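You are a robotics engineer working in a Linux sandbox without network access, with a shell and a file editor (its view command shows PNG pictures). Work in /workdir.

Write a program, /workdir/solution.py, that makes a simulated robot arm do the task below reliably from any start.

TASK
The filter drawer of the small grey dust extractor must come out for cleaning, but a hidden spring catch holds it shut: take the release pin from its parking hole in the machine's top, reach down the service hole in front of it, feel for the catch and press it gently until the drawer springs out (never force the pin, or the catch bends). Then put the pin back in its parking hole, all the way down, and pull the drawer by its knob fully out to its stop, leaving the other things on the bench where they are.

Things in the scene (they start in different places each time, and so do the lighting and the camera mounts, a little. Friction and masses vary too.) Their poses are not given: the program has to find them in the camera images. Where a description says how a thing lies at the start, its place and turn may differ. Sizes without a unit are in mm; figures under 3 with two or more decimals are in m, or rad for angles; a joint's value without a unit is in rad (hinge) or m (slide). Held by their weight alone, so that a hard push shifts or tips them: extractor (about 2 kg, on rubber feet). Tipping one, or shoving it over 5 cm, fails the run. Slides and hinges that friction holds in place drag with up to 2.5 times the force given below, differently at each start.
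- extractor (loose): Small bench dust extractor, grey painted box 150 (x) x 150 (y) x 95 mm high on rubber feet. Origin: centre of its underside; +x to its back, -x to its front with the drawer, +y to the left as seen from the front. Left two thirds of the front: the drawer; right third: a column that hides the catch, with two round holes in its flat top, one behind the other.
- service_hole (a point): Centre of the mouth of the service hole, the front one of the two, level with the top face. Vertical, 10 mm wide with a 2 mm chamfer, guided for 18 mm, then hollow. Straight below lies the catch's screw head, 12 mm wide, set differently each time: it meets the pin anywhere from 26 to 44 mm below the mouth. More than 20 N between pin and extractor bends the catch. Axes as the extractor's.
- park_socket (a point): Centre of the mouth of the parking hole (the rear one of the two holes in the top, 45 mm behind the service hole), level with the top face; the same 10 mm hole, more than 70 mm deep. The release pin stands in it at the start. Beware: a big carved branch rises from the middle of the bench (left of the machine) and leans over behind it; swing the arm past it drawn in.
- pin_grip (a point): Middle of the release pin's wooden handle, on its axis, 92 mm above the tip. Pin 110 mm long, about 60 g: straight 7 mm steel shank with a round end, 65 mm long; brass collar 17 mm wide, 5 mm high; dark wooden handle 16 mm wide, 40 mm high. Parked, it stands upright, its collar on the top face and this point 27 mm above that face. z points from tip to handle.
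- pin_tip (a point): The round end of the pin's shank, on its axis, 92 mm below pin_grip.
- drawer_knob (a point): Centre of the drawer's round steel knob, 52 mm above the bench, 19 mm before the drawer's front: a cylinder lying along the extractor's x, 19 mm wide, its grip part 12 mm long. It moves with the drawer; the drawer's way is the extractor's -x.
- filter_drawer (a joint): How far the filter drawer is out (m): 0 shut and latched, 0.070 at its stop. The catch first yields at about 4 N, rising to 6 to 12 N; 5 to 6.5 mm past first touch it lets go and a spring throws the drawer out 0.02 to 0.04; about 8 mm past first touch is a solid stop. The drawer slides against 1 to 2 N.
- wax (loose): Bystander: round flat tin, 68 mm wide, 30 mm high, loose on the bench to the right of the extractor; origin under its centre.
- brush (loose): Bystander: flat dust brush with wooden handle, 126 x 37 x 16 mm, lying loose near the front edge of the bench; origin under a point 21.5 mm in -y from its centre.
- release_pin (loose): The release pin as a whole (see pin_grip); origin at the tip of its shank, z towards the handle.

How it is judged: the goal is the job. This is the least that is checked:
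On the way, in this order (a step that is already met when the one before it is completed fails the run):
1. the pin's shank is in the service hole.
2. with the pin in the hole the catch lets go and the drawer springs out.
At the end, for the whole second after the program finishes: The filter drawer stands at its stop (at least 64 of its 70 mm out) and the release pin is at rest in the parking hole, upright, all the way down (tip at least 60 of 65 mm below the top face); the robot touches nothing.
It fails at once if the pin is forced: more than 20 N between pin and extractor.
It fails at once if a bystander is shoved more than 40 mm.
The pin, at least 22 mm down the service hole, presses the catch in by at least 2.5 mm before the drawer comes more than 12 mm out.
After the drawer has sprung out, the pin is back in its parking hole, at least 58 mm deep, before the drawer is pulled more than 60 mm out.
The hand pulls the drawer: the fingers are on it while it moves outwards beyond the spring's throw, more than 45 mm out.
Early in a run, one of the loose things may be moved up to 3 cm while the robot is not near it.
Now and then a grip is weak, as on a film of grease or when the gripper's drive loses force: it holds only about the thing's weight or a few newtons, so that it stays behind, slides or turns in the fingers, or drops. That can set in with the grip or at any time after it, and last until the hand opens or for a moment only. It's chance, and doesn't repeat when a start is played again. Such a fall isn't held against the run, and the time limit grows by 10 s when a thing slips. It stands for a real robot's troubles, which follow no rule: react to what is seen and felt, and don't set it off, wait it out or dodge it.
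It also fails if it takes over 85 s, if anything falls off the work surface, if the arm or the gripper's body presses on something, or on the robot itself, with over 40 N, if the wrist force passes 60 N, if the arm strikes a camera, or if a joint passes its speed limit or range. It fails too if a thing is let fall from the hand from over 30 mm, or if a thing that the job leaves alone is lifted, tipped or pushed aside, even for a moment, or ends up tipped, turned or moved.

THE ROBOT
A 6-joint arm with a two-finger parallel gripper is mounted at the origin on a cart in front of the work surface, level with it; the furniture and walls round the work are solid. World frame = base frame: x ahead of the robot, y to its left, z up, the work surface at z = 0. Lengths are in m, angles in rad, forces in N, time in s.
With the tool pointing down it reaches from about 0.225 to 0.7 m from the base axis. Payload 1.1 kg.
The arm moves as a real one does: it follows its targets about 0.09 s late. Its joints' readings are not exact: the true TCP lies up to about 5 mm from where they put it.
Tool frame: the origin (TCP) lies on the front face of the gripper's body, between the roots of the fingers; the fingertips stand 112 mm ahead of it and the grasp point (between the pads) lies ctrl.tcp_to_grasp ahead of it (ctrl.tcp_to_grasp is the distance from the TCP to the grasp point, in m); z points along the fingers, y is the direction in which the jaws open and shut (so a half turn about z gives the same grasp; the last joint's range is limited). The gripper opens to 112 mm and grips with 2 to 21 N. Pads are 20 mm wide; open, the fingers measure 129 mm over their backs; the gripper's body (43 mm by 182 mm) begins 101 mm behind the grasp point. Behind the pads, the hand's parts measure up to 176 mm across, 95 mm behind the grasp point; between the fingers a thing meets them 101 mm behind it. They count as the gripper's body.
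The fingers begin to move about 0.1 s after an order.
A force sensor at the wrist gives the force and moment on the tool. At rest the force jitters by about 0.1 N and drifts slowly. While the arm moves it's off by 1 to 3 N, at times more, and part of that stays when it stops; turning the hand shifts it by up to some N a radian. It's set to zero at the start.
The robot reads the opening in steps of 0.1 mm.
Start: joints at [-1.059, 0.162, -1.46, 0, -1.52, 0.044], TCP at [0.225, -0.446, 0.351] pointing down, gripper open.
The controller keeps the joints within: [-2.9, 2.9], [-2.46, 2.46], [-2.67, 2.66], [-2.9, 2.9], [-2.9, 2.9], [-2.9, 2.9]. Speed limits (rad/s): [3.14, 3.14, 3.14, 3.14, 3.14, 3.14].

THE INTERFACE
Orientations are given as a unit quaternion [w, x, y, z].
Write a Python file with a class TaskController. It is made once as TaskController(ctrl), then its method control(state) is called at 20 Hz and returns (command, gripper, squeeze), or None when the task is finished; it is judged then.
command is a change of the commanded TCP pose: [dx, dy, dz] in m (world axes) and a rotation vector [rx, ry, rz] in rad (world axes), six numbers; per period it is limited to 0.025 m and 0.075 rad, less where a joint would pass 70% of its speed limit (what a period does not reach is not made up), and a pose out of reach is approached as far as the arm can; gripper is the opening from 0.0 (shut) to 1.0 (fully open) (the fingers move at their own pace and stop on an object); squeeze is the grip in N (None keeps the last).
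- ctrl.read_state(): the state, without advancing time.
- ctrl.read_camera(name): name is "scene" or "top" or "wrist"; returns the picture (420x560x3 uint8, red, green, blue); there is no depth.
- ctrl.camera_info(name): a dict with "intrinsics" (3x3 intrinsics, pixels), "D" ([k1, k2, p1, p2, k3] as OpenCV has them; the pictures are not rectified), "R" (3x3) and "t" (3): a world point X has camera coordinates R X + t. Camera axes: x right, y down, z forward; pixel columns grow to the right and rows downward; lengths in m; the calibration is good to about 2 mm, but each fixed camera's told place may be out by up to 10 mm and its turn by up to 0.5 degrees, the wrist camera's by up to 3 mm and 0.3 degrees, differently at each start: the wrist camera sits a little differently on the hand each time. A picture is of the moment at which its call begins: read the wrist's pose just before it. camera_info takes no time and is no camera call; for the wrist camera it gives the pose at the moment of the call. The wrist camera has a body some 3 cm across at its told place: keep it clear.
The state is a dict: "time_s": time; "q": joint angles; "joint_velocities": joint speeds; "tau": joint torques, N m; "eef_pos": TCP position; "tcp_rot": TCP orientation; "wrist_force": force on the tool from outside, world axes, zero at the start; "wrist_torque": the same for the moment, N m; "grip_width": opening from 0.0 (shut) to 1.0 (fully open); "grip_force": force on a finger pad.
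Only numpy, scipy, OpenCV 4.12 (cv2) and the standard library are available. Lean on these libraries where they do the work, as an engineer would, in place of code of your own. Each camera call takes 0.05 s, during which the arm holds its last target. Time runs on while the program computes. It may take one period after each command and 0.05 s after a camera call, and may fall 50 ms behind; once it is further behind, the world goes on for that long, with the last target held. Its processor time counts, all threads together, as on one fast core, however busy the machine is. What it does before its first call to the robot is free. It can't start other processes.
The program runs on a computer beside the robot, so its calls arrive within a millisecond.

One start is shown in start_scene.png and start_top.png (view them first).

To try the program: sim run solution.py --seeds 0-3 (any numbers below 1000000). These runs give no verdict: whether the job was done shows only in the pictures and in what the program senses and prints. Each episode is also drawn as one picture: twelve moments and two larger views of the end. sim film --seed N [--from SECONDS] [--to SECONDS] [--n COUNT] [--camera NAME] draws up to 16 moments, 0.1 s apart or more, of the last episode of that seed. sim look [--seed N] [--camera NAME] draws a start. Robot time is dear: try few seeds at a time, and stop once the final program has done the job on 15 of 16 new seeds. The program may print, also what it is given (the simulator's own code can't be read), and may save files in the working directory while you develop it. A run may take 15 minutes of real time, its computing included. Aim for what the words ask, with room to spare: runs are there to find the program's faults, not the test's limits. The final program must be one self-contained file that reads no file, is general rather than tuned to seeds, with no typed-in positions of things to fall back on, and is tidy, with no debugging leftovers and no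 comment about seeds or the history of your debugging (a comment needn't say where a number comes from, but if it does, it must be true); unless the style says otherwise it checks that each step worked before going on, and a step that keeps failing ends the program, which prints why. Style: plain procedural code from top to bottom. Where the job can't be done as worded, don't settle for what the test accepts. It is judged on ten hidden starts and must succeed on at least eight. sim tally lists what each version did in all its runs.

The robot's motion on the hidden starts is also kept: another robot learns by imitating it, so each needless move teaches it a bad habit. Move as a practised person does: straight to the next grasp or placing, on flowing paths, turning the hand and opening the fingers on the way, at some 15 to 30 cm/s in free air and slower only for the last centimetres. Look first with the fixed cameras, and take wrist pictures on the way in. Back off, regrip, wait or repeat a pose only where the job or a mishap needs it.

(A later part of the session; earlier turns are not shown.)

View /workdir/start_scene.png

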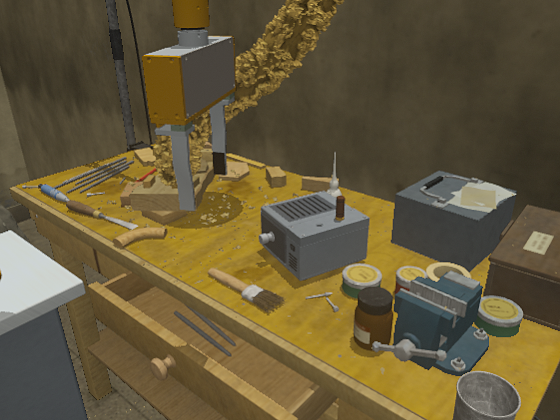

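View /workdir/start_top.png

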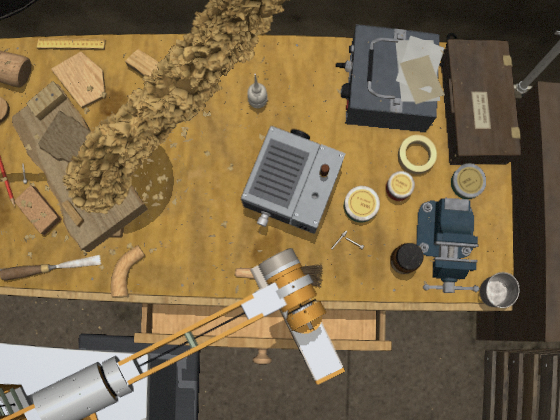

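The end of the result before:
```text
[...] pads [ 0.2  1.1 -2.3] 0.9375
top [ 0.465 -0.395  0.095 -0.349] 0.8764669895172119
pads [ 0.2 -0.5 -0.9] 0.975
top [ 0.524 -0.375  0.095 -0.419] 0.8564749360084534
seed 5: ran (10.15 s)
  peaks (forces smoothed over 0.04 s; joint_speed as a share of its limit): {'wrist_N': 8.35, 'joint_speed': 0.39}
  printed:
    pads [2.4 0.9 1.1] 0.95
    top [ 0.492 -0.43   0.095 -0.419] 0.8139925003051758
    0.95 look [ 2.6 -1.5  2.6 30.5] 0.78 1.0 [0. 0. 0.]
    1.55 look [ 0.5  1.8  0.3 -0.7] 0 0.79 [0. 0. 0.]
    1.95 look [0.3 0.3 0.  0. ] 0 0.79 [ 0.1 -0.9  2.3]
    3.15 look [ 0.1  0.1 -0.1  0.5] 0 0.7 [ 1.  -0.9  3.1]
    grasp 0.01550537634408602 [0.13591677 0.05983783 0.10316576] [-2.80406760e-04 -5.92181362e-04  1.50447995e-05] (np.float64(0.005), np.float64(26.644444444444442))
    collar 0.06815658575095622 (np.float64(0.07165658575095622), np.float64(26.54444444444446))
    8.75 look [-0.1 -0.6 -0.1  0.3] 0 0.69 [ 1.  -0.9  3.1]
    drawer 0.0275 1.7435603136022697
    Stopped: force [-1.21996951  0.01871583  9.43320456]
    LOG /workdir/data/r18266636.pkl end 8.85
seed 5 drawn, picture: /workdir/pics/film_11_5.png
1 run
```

```bash
cd /workdir; cat > show.py <<'E'
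import sys,pickle,cv2,numpy as np,solution as S
from scipy.spatial.transform import Rotation as Rot
np.set_printoptions(precision=1,suppress=True,linewidth=200,floatmode='fixed')
log,pics=pickle.load(open(sys.argv[1],'rb'));a,b=map(float,sys.argv[2:4]);k=int(sys.argv[4]) if len(sys.argv)>4 else 1
for l in log[::k]:
    st=l['st']
    if a<=st['time_s']<=b:
        g=S.to_box(l['box'],st['eef_pos']+S.tool_rotation(st).apply([0,0,.101]))
        print('%.2f'%st['time_s'],'cmd',l['pose'][:3]*1e3,'is',g*1e3,'tip %.1f'%((g[2]-l['hold'])*1e3),'F',S.turned(st['wrist_force']-l['tare'],-l['box'][3]),'w %.1f g %.1f'%(st['grip_width']*112,st['grip_force']))
im=[cv2.putText(p[3][...,::-1].copy(),'%.2f'%p[1]['time_s'],(5,20),0,.6,(0,0,255),2) for p in pics[2:] if a<=p[1]['time_s']<=b][:12]
if im:
    im+=[im[0]*0]*(-len(im)%3);cv2.imwrite('a.png',np.vstack([np.hstack(im[i:i+3]) for i in range(0,len(im),3)]))
E
python3 show.py data/r18266636.pkl 0 9
```

View /workdir/a.png

```text
0.00 cmd [-237.3 -122.2  151.9] is [-237.8 -121.6  152.0] tip 63.0 F [0.0 0.0 0.0] w 112.0 g 0.0
0.15 cmd [-236.6 -122.0  151.8] is [-237.9 -121.6  152.0] tip 63.0 F [-0.0 -0.2  0.1] w 112.0 g 0.0
0.20 cmd [-235.0 -121.5  151.4] is [-237.9 -121.6  152.0] tip 63.0 F [ 0.1 -0.2  0.3] w 112.0 g 0.0
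0.25 cmd [-231.8 -120.6  150.7] is [-237.9 -121.6  152.1] tip 63.1 F [ 0.2 -0.9 -0.3] w 109.1 g 0.0
0.30 cmd [-226.6 -119.1  149.6] is [-237.8 -121.6  152.9] tip 63.9 F [-0.2 -0.1  0.2] w 103.7 g 0.0
0.35 cmd [-219.1 -116.8  148.0] is [-236.7 -121.2  153.4] tip 64.4 F [-2.2  0.4  0.3] w 97.4 g 0.0
0.40 cmd [-209.6 -114.0  145.9] is [-232.0 -120.4  153.2] tip 64.2 F [-0.7 -0.5  0.9] w 90.9 g 0.0
0.45 cmd [-198.6 -110.8  143.5] is [-226.2 -118.9  152.2] tip 63.2 F [-1.6 -0.4  0.8] w 84.2 g 0.0
0.50 cmd [-186.6 -107.2  140.9] is [-218.2 -116.7  150.6] tip 61.6 F [-1.6  0.2 -1.0] w 77.5 g 0.0
0.55 cmd [-174.1 -103.6  138.1] is [-208.3 -113.9  148.6] tip 59.6 F [-0.7 -1.1  0.3] w 70.8 g 0.0
0.60 cmd [-161.5  -99.8  135.4] is [-197.1 -110.7  146.2] tip 57.2 F [-0.5  0.0 -0.2] w 64.1 g 0.0
0.65 cmd [-148.8  -96.1  132.6] is [-184.6 -107.5  143.5] tip 54.5 F [-0.1  1.3  0.1] w 57.4 g 0.0
0.70 cmd [-136.1  -92.3  129.8] is [-170.9 -104.7  140.6] tip 51.6 F [ 2.5 -1.1  0.3] w 50.6 g 0.0
0.75 cmd [-123.4  -88.6  127.1] is [-158.5 -100.8  137.9] tip 48.9 F [-0.4  0.8 -0.5] w 46.4 g 0.0
0.80 cmd [-110.8  -84.9  124.3] is [-145.7  -97.0  135.0] tip 46.0 F [ 0.1  2.2 -1.0] w 44.9 g 0.0
0.85 cmd [-98.1 -81.1 121.5] is [-133.0  -93.3  132.2] tip 43.2 F [ 2.1  0.5 -1.3] w 44.3 g 0.0
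0.90 cmd [-85.4 -77.4 118.7] is [-120.2  -89.5  129.5] tip 40.5 F [ 1.1  0.8 -0.7] w 44.1 g 0.0
0.95 cmd [-72.7 -73.6 116.0] is [-113.0  -81.9  124.1] tip 35.1 F [-0.2  1.2  1.3] w 44.1 g 0.0
1.05 cmd [-60.1 -69.9 113.2] is [-92.9 -73.7 118.8] tip 29.8 F [-1.8  0.4 -0.2] w 44.0 g 0.0
1.10 cmd [-47.5 -66.2 110.4] is [-85.2 -71.1 118.4] tip 29.4 F [-2.6 -0.2  2.9] w 44.0 g 0.0
1.15 cmd [-35.3 -62.7 107.5] is [-72.7 -70.9 116.8] tip 27.8 F [-0.5  0.3  3.9] w 44.0 g 0.0
1.20 cmd [-23.8 -59.4 104.5] is [-59.7 -70.5 114.4] tip 25.4 F [-1.6 -0.1  1.0] w 44.0 g 0.0
1.25 cmd [-13.4 -56.5 101.1] is [-46.8 -67.4 111.8] tip 22.8 F [-0.8 -0.8  1.5] w 44.0 g 0.0
1.30 cmd [ -4.5 -54.2  97.4] is [-34.0 -63.8 109.0] tip 20.0 F [0.1 1.7 0.7] w 44.0 g 0.0
1.35 cmd [  2.7 -52.6  93.3] is [-22.2 -60.1 105.9] tip 16.9 F [ 0.8 -0.6 -1.0] w 44.0 g 0.0
1.40 cmd [  8.3 -51.6  88.7] is [-11.5 -56.3 102.5] tip 13.5 F [ 3.0 -1.6  0.1] w 44.0 g 0.0
1.45 cmd [ 12.6 -51.0  83.9] is [ -2.3 -52.7  98.7] tip 9.7 F [ 3.6  0.6 -0.1] w 44.0 g 0.0
1.50 cmd [ 16.0 -50.8  78.9] is [  4.4 -51.4  94.4] tip 5.4 F [ 1.2 -1.2  0.4] w 44.0 g 0.0
1.55 cmd [ 18.8 -50.7  73.9] is [  9.7 -52.4  89.6] tip 0.6 F [ 1.7  0.2 -0.3] w 44.0 g 0.0
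1.65 cmd [ 21.0 -50.7  69.1] is [ 15.7 -51.6  81.5] tip -7.5 F [ 0.9  1.0 -0.6] w 44.0 g 0.0
1.70 cmd [ 22.6 -50.7  64.4] is [ 18.1 -52.3  79.1] tip -9.9 F [ 0.5 -0.1  0.6] w 44.0 g 0.0
1.75 cmd [ 23.8 -50.7  59.9] is [ 20.4 -52.9  75.4] tip -13.6 F [ 1.0 -1.1  2.2] w 44.0 g 0.0
1.80 cmd [ 24.5 -50.7  55.7] is [ 22.4 -53.3  70.7] tip -18.3 F [ 1.4 -1.0 -0.6] w 44.0 g 0.0
1.85 cmd [ 24.8 -50.7  51.6] is [ 24.2 -53.7  66.6] tip -22.4 F [ 2.2 -0.3 -0.4] w 44.0 g 0.0
1.90 cmd [ 25.0 -50.7  47.8] is [ 25.3 -53.8  62.4] tip -26.6 F [ 1.6 -0.2  0.4] w 44.0 g 0.0
1.95 cmd [ 25.0 -50.7  44.3] is [ 25.6 -53.9  57.6] tip -31.4 F [ 1.0 -0.6  0.7] w 44.0 g 0.0
2.05 cmd [ 25.0 -50.7  41.0] is [ 25.4 -52.8  49.8] tip -39.2 F [2.1 0.1 0.3] w 44.0 g 0.0
2.10 cmd [ 25.0 -50.7  38.2] is [ 25.7 -52.5  47.4] tip -41.6 F [ 1.9 -0.4  1.3] w 44.0 g 0.0
2.15 cmd [ 25.0 -50.7  35.7] is [ 25.7 -52.1  43.9] tip -45.1 F [0.9 0.2 1.0] w 44.0 g 0.0
2.20 cmd [ 25.0 -50.7  33.4] is [ 25.4 -51.5  40.4] tip -48.6 F [ 0.6  0.2 -0.2] w 44.0 g 0.0
2.25 cmd [ 25.0 -50.7  31.3] is [ 25.3 -51.1  37.5] tip -51.5 F [ 0.3 -0.7  0.4] w 44.0 g 0.0
2.30 cmd [ 25.0 -50.7  29.5] is [ 25.3 -50.8  35.1] tip -53.9 F [ 1.5 -0.6  0.4] w 44.0 g 0.0
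2.35 cmd [ 25.0 -50.7  27.8] is [ 25.3 -50.5  33.0] tip -56.0 F [ 0.6 -0.4  0.4] w 41.1 g 0.0
2.40 cmd [ 25.0 -50.7  26.4] is [ 25.4 -50.3  31.1] tip -57.9 F [ 1.2 -1.4  0.5] w 35.7 g 0.0
2.45 cmd [ 25.0 -50.7  25.4] is [ 25.4 -50.1  29.2] tip -59.8 F [ 1.2 -0.8  0.6] w 30.0 g 0.0
2.50 cmd [ 25.0 -50.7  24.7] is [ 25.4 -49.9  27.6] tip -61.4 F [ 1.4 -0.2  0.7] w 27.4 g 0.0
2.55 cmd [ 25.0 -50.7  24.3] is [ 25.4 -49.8  26.3] tip -62.7 F [ 1.2 -0.4  0.2] w 26.5 g 0.0
2.60 cmd [ 25.0 -50.7  24.1] is [ 25.4 -49.7  25.3] tip -63.7 F [ 1.6 -0.2  0.4] w 26.2 g 0.0
2.65 cmd [ 25.0 -50.7  24.0] is [ 25.4 -49.7  24.6] tip -64.4 F [ 1.4 -0.5  0.5] w 26.0 g 0.0
2.70 cmd [ 25.0 -50.7  24.0] is [ 25.4 -49.7  24.2] tip -64.8 F [ 1.5 -0.3  0.1] w 26.0 g 0.0
2.75 cmd [ 25.0 -50.7  24.0] is [ 25.4 -49.7  24.1] tip -64.9 F [ 1.2 -0.5  0.0] w 26.0 g 0.0
2.80 cmd [ 25.0 -50.7  24.0] is [ 25.4 -49.8  24.0] tip -65.0 F [ 1.3 -0.4  0.1] w 26.0 g 0.0
2.85 cmd [ 25.0 -50.7  24.0] is [ 25.4 -49.8  24.0] tip -65.0 F [0.1 0.1 0.2] w 26.0 g 0.0
2.90 cmd [ 25.0 -50.7  24.0] is [ 25.3 -50.0  24.0] tip -65.0 F [ 0.1  0.1 -0.0] w 26.0 g 0.0
2.95 cmd [ 25.0 -50.7  24.0] is [ 25.2 -50.2  24.0] tip -65.0 F [0.4 0.3 0.1] w 26.0 g 0.0
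3.00 cmd [ 25.0 -50.7  24.0] is [ 25.1 -50.5  24.0] tip -65.0 F [ 0.6 -0.2 -0.1] w 23.0 g 0.0
3.05 cmd [ 25.0 -50.7  24.0] is [ 25.0 -50.8  24.0] tip -65.0 F [ 0.1  0.1 -0.2] w 17.6 g 0.0
3.10 cmd [ 25.0 -50.7  24.0] is [ 24.9 -51.0  23.9] tip -65.1 F [-0.1  0.5  0.0] w 15.5 g 20.0
3.15 cmd [ 25.0 -50.7  24.2] is [ 24.7 -51.2  24.0] tip -65.0 F [-0.2  0.2 -0.1] w 15.5 g 20.0
3.25 cmd [ 25.0 -50.7  24.9] is [ 24.7 -51.4  24.0] tip -65.0 F [-0.1  0.3 -0.0] w 15.5 g 20.0
3.30 cmd [ 25.0 -50.7  27.0] is [ 24.7 -51.4  24.0] tip -65.0 F [-0.1  0.2  0.2] w 15.5 g 20.0
3.35 cmd [ 25.0 -50.7  30.9] is [ 24.6 -51.4  24.0] tip -65.0 F [ 0.5  0.2 -0.1] w 15.5 g 20.0
3.40 cmd [ 25.0 -50.7  36.2] is [ 24.2 -51.1  24.1] tip -64.9 F [ 1.2 -0.2 -1.5] w 15.5 g 20.0
3.45 cmd [ 25.0 -50.7  42.0] is [ 24.1 -51.0  25.8] tip -63.2 F [ 1.4 -1.0 -1.8] w 15.5 g 20.0
3.50 cmd [ 25.0 -50.7  48.0] is [ 24.1 -51.0  29.7] tip -59.3 F [ 1.7 -0.7 -1.9] w 15.5 g 20.0
3.55 cmd [ 25.0 -50.7  54.0] is [ 24.1 -51.0  34.5] tip -54.5 F [ 2.7 -0.7 -1.1] w 15.5 g 20.0
3.60 cmd [ 25.0 -50.7  60.0] is [ 24.2 -51.0  39.8] tip -49.2 F [ 0.6  0.6 -1.4] w 15.5 g 20.0
3.65 cmd [ 25.0 -50.7  66.0] is [ 24.2 -51.1  45.7] tip -43.3 F [ 0.9  1.4 -2.5] w 15.5 g 20.0
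3.70 cmd [ 25.0 -50.7  72.0] is [ 24.2 -51.1  52.1] tip -36.9 F [ 1.6  1.4 -1.2] w 15.5 g 20.0
3.75 cmd [ 25.0 -50.7  78.0] is [ 24.2 -51.2  58.8] tip -30.2 F [ 1.9 -0.3 -1.1] w 15.5 g 20.0
3.80 cmd [ 24.9 -50.7  83.9] is [ 24.1 -51.3  65.5] tip -23.5 F [ 1.5 -0.1 -1.3] w 15.5 g 20.0
3.85 cmd [ 24.4 -50.7  89.3] is [ 24.1 -51.3  72.1] tip -16.9 F [ 1.4 -0.5 -1.9] w 15.5 g 20.0
3.90 cmd [ 23.1 -50.7  93.7] is [ 24.1 -51.4  78.4] tip -10.6 F [ 0.7  1.5 -2.2] w 15.5 g 20.0
3.95 cmd [ 20.3 -50.7  96.4] is [ 23.9 -51.4  84.4] tip -4.6 F [0.0 0.4 0.1] w 15.5 g 20.0
4.00 cmd [ 16.3 -50.7  97.6] is [ 22.8 -51.4  89.7] tip 0.7 F [ 1.2  1.3 -0.2] w 15.5 g 20.0
4.10 cmd [ 11.6 -50.7  97.9] is [ 20.5 -52.4  96.8] tip 7.8 F [ 0.5 -0.3  0.2] w 15.5 g 20.0
4.15 cmd [  6.7 -50.7  98.0] is [ 18.1 -52.4  98.4] tip 9.4 F [-0.0 -0.3 -0.5] w 15.5 g 20.0
4.20 cmd [  1.7 -50.7  98.0] is [ 14.5 -52.0  99.1] tip 10.1 F [0.1 0.1 0.0] w 15.5 g 20.0
4.25 cmd [ -3.3 -50.7  98.0] is [ 10.1 -51.9  99.5] tip 10.5 F [0.6 1.3 0.3] w 15.5 g 20.0
4.30 cmd [ -8.2 -50.7  98.0] is [  5.3 -51.9  99.8] tip 10.8 F [-0.9 -0.2  0.6] w 15.5 g 20.0
4.35 cmd [-12.8 -50.7  97.8] is [  0.4 -51.9  99.9] tip 10.9 F [0.7 1.1 0.7] w 15.5 g 20.0
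4.40 cmd [-16.4 -50.7  97.3] is [ -4.6 -52.0 100.0] tip 11.0 F [ 1.0  0.8 -0.0] w 15.5 g 20.0
4.45 cmd [-18.6 -50.7  96.4] is [ -9.3 -52.1 100.0] tip 11.0 F [-0.2  1.8  0.5] w 15.5 g 20.0
4.50 cmd [-19.7 -50.7  95.0] is [-13.4 -52.4  99.9] tip 10.9 F [-0.7  0.7 -0.4] w 15.5 g 20.0
4.55 cmd [-20.0 -50.7  93.3] is [-16.7 -53.0  99.4] tip 10.4 F [-0.9 -0.5 -0.0] w 15.5 g 20.0
4.60 cmd [-20.0 -50.7  91.6] is [-18.9 -53.9  98.3] tip 9.3 F [ 0.2  0.6 -0.2] w 15.5 g 20.0
4.65 cmd [-20.0 -50.7  89.8] is [-20.5 -55.1  96.5] tip 7.5 F [ 0.1  0.9 -0.7] w 15.5 g 20.0
4.70 cmd [-20.0 -50.7  88.1] is [-21.3 -55.6  94.2] tip 5.2 F [-0.3 -0.3 -0.4] w 15.5 g 20.0
4.75 cmd [-20.0 -50.7  86.3] is [-21.2 -54.6  91.9] tip 2.9 F [-0.8  0.7 -0.2] w 15.5 g 20.0
4.80 cmd [-20.0 -50.7  84.3] is [-21.2 -54.0  89.8] tip 0.8 F [-0.8 -0.5 -1.4] w 15.5 g 20.0
4.85 cmd [-20.0 -50.7  81.8] is [-21.0 -53.5  88.0] tip -1.0 F [-1.3  0.6 -0.7] w 15.5 g 20.0
4.90 cmd [-20.0 -50.7  78.9] is [-20.8 -53.0  86.1] tip -2.9 F [-0.5  1.0 -0.7] w 15.5 g 20.0
4.95 cmd [-20.0 -50.7  75.7] is [-20.4 -52.2  84.0] tip -5.0 F [-0.8  0.7 -0.5] w 15.5 g 20.0
5.00 cmd [-20.0 -50.7  72.6] is [-20.1 -51.4  81.5] tip -7.5 F [-0.9  0.3 -0.8] w 15.5 g 20.0
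5.05 cmd [-20.0 -50.7  70.2] is [-19.8 -50.6  78.8] tip -10.2 F [-0.7  1.1 -0.8] w 15.5 g 20.0
5.10 cmd [-20.0 -50.7  68.8] is [-19.8 -50.2  76.0] tip -13.0 F [-0.5  1.6 -0.4] w 15.5 g 20.0
5.15 cmd [-20.0 -50.7  68.2] is [-19.8 -50.3  73.6] tip -15.4 F [0.6 1.0 0.2] w 15.5 g 20.0
5.20 cmd [-20.0 -50.7  68.0] is [-20.0 -50.6  71.8] tip -17.2 F [ 0.0  0.3 -0.3] w 15.5 g 20.0
5.25 cmd [-20.0 -50.7  68.0] is [-20.2 -51.1  70.6] tip -18.4 F [-0.1  0.4 -0.1] w 15.5 g 20.0
5.30 cmd [-20.0 -50.7  68.0] is [-20.4 -51.5  69.9] tip -19.1 F [ 0.5  0.2 -1.0] w 15.5 g 20.0
5.35 cmd [-20.0 -50.7  68.0] is [-20.5 -51.9  69.5] tip -19.5 F [ 0.2  0.7 -0.7] w 15.5 g 20.0
5.40 cmd [-20.0 -50.7  68.0] is [-20.6 -52.1  69.2] tip -19.8 F [ 0.3  0.5 -0.9] w 15.5 g 20.0
5.45 cmd [-20.0 -50.7  68.0] is [-20.5 -52.0  69.0] tip -20.0 F [ 0.3  0.4 -1.1] w 15.5 g 20.0
5.50 cmd [-20.0 -50.7  67.2] is [-20.4 -51.7  68.7] tip -20.3 F [-0.0 -0.2  0.3] w 15.5 g 20.0
5.55 cmd [-20.0 -50.7  66.5] is [-20.3 -51.5  68.5] tip -20.5 F [ 0.4 -0.2 -0.1] w 15.5 g 20.0
5.60 cmd [-20.0 -50.7  65.7] is [-20.2 -51.3  68.0] tip -21.0 F [ 0.5 -0.1  0.1] w 15.5 g 20.0
5.65 cmd [-20.0 -50.7  65.0] is [-20.1 -51.2  67.3] tip -21.7 F [-0.6 -0.5 -0.0] w 15.5 g 20.0
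5.70 cmd [-20.0 -50.7  64.2] is [-20.1 -51.0  66.4] tip -22.6 F [ 0.3 -0.4  0.4] w 15.5 g 20.0
5.75 cmd [-20.0 -50.7  63.5] is [-20.1 -50.9  65.5] tip -23.5 F [-0.1  0.4  0.6] w 15.5 g 20.0
5.80 cmd [-20.0 -50.7  62.7] is [-20.1 -50.9  64.6] tip -24.4 F [-0.2 -0.6  0.9] w 15.5 g 20.0
5.85 cmd [-20.0 -50.7  62.0] is [-20.1 -50.9  63.8] tip -25.2 F [ 0.2 -0.5  1.4] w 15.5 g 20.0
5.90 cmd [-20.0 -50.7  61.2] is [-20.1 -50.9  63.1] tip -25.9 F [-0.4 -0.3  0.9] w 15.5 g 20.0
5.95 cmd [-20.0 -50.7  60.5] is [-20.1 -50.9  62.3] tip -26.7 F [-0.6 -0.2  0.7] w 15.5 g 20.0
6.00 cmd [-20.0 -50.7  59.7] is [-20.1 -50.9  61.6] tip -27.4 F [-0.1 -0.2  0.6] w 15.5 g 20.0
6.05 cmd [-20.0 -50.7  59.0] is [-20.1 -50.9  60.8] tip -28.2 F [ 0.3 -0.0  0.4] w 15.5 g 20.0
6.10 cmd [-20.0 -50.7  58.2] is [-20.1 -50.9  60.1] tip -28.9 F [-0.5 -0.0  0.5] w 15.5 g 20.0
6.15 cmd [-20.0 -50.7  57.5] is [-20.1 -50.9  59.3] tip -29.7 F [-0.4 -0.1  0.5] w 15.5 g 20.0
6.20 cmd [-20.0 -50.7  56.7] is [-20.1 -50.9  58.6] tip -30.4 F [-0.6 -0.6  0.4] w 15.5 g 20.0
6.25 cmd [-20.0 -50.7  56.0] is [-20.1 -50.9  57.8] tip -31.2 F [-0.3 -0.1  0.2] w 15.5 g 20.0
6.30 cmd [-20.0 -50.7  55.2] is [-20.1 -51.0  57.1] tip -31.9 F [-0.7 -0.4  0.2] w 15.5 g 20.0
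6.35 cmd [-20.0 -50.7  54.5] is [-20.2 -51.1  56.3] tip -32.7 F [ 0.1 -0.3  0.2] w 15.5 g 20.0
6.40 cmd [-20.0 -50.7  53.7] is [-20.2 -51.2  55.6] tip -33.4 F [-0.4 -0.0  0.2] w 15.5 g 20.0
6.45 cmd [-20.0 -50.7  53.0] is [-20.3 -51.3  54.8] tip -34.2 F [-0.3 -0.1  0.1] w 15.5 g 20.0
6.50 cmd [-20.0 -50.7  52.2] is [-20.3 -51.3  54.1] tip -34.9 F [0.4 0.1 0.3] w 15.5 g 20.0
6.55 cmd [-20.0 -50.7  51.5] is [-20.3 -51.4  53.3] tip -35.7 F [-0.3 -0.3  0.4] w 15.5 g 20.0
6.60 cmd [-20.0 -50.7  50.7] is [-20.3 -51.5  52.6] tip -36.4 F [-0.3  0.0  0.2] w 15.5 g 20.0
6.65 cmd [-20.0 -50.7  50.0] is [-20.4 -51.5  51.8] tip -37.2 F [0.4 0.1 0.6] w 15.5 g 20.0
6.70 cmd [-20.0 -50.7  49.2] is [-20.4 -51.5  51.1] tip -37.9 F [-0.3  0.0  1.1] w 15.5 g 20.0
6.75 cmd [-20.0 -50.7  48.5] is [-20.4 -51.5  50.3] tip -38.7 F [ 0.3 -0.9  0.7] w 15.5 g 20.0
6.80 cmd [-20.0 -50.7  47.7] is [-20.4 -51.5  49.6] tip -39.4 F [-0.3 -0.6  0.4] w 15.5 g 20.0
6.85 cmd [-20.0 -50.7  47.0] is [-20.4 -51.5  48.8] tip -40.2 F [ 0.1  0.3 -0.1] w 15.5 g 20.0
6.90 cmd [-20.0 -50.7  46.2] is [-20.4 -51.5  48.1] tip -40.9 F [-0.4 -0.1 -0.1] w 15.5 g 20.0
6.95 cmd [-20.0 -50.7  45.5] is [-20.4 -51.5  47.3] tip -41.7 F [-0.2  0.4 -0.1] w 15.5 g 20.0
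7.00 cmd [-20.0 -50.7  44.7] is [-20.4 -51.5  46.6] tip -42.4 F [-0.1  0.2  0.2] w 15.5 g 20.0
7.05 cmd [-20.0 -50.7  44.0] is [-20.4 -51.5  45.9] tip -43.1 F [-0.4 -0.3  1.2] w 15.5 g 20.0
7.10 cmd [-20.0 -50.7  43.2] is [-20.3 -51.6  45.8] tip -43.2 F [-0.6 -0.3  2.2] w 15.5 g 20.0
7.15 cmd [-20.0 -50.7  42.9] is [-20.3 -51.6  45.7] tip -43.3 F [-0.6 -0.2  3.3] w 15.5 g 20.0
7.20 cmd [-20.0 -50.7  42.6] is [-20.4 -51.6  45.6] tip -43.4 F [-0.7 -0.2  4.3] w 15.5 g 20.0
7.25 cmd [-20.0 -50.7  42.3] is [-20.4 -51.5  45.5] tip -43.5 F [-0.3 -0.6  5.1] w 15.5 g 20.0
7.30 cmd [-20.0 -50.7  42.0] is [-20.4 -51.5  45.2] tip -43.8 F [-0.4 -0.5  4.9] w 15.5 g 20.0
7.35 cmd [-20.0 -50.7  41.7] is [-20.4 -51.5  44.9] tip -44.1 F [-0.4 -0.2  5.0] w 15.5 g 20.0
7.40 cmd [-20.0 -50.7  41.4] is [-20.4 -51.6  44.5] tip -44.5 F [-0.1 -0.7  5.5] w 15.5 g 20.0
7.45 cmd [-20.0 -50.7  41.1] is [-20.4 -51.6  44.2] tip -44.8 F [-0.6 -0.6  5.4] w 15.5 g 20.0
7.50 cmd [-20.0 -50.7  40.8] is [-20.4 -51.6  43.8] tip -45.2 F [-0.1  0.0  5.9] w 15.5 g 20.0
7.55 cmd [-20.0 -50.7  40.5] is [-20.4 -51.6  43.3] tip -45.7 F [-1.1 -0.2  6.0] w 15.5 g 20.0
7.60 cmd [-20.0 -50.7  40.2] is [-20.4 -51.6  42.8] tip -46.2 F [-0.6 -0.1  5.9] w 15.5 g 20.0
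7.65 cmd [-20.0 -50.7  39.9] is [-20.4 -51.7  42.6] tip -46.4 F [-0.7 -0.0  6.4] w 15.5 g 20.0
7.70 cmd [-20.0 -50.7  39.6] is [-20.3 -51.7  42.4] tip -46.6 F [-0.6 -0.3  6.5] w 15.5 g 20.0
7.75 cmd [-20.0 -50.7  39.3] is [-20.3 -51.7  42.2] tip -46.8 F [-0.8  0.1  6.6] w 15.5 g 20.0
7.80 cmd [-20.0 -50.7  39.0] is [-20.3 -51.7  42.0] tip -47.0 F [-1.0  0.0  7.0] w 15.5 g 20.0
7.85 cmd [-20.0 -50.7  38.7] is [-20.3 -51.7  41.8] tip -47.2 F [-0.8 -0.2  6.6] w 15.5 g 20.0
7.90 cmd [-20.0 -50.7  38.4] is [-20.3 -51.7  41.6] tip -47.4 F [-0.8  0.2  7.1] w 15.5 g 20.0
7.95 cmd [-20.0 -50.7  38.1] is [-20.3 -51.7  41.4] tip -47.6 F [-1.0  0.1  7.0] w 15.5 g 20.0
8.00 cmd [-20.0 -50.7  37.8] is [-20.3 -51.8  41.2] tip -47.8 F [-0.8  0.2  7.1] w 15.5 g 20.0
8.05 cmd [-20.0 -50.7  37.5] is [-20.3 -51.8  41.0] tip -48.0 F [-0.8  0.2  7.3] w 15.5 g 20.0
8.10 cmd [-20.0 -50.7  37.2] is [-20.3 -51.8  40.9] tip -48.1 F [-1.1  0.3  7.6] w 15.5 g 20.0
8.15 cmd [-20.0 -50.7  36.9] is [-20.3 -51.8  40.7] tip -48.3 F [-1.0  0.0  7.8] w 15.5 g 20.0
8.20 cmd [-20.0 -50.7  36.6] is [-20.2 -51.8  40.4] tip -48.6 F [-1.3  0.1  6.9] w 15.5 g 20.0
8.25 cmd [-20.0 -50.7  36.3] is [-20.3 -51.8  39.9] tip -49.1 F [-1.1  0.4  7.7] w 15.5 g 20.0
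8.30 cmd [-20.0 -50.7  36.0] is [-20.3 -51.8  39.8] tip -49.2 F [-1.1  0.2  8.1] w 15.5 g 20.0
8.35 cmd [-20.0 -50.7  35.7] is [-20.3 -51.8  39.7] tip -49.3 F [-0.9  0.3  8.0] w 15.5 g 20.0
8.40 cmd [-20.0 -50.7  35.4] is [-20.2 -51.8  39.5] tip -49.5 F [-1.0  0.3  7.8] w 15.5 g 20.0
8.45 cmd [-20.0 -50.7  35.1] is [-20.2 -51.8  39.3] tip -49.7 F [-1.0  0.4  8.2] w 15.5 g 20.0
8.50 cmd [-20.0 -50.7  34.8] is [-20.2 -51.8  39.1] tip -49.9 F [-1.1  0.4  8.3] w 15.5 g 20.0
8.55 cmd [-20.0 -50.7  34.5] is [-20.2 -51.9  39.0] tip -50.0 F [-1.1  0.6  8.4] w 15.5 g 20.0
8.60 cmd [-20.0 -50.7  34.2] is [-20.2 -51.9  38.8] tip -50.2 F [-1.3  0.8  8.8] w 15.5 g 20.0
8.65 cmd [-20.0 -50.7  33.9] is [-20.2 -51.9  38.5] tip -50.5 F [-1.0  0.6  8.8] w 15.5 g 20.0
8.70 cmd [-20.0 -50.7  33.6] is [-20.2 -51.9  38.3] tip -50.7 F [-0.7  0.4  8.9] w 15.5 g 20.0
8.75 cmd [-20.0 -50.7  33.8] is [-20.3 -51.3  38.2] tip -50.8 F [-0.8  0.4  9.1] w 15.5 g 20.0
8.85 cmd [-20.0 -50.7  33.8] is [-20.3 -51.3  38.0] tip -51.0 F [-1.2  0.0  9.4] w 15.5 g 20.0
```

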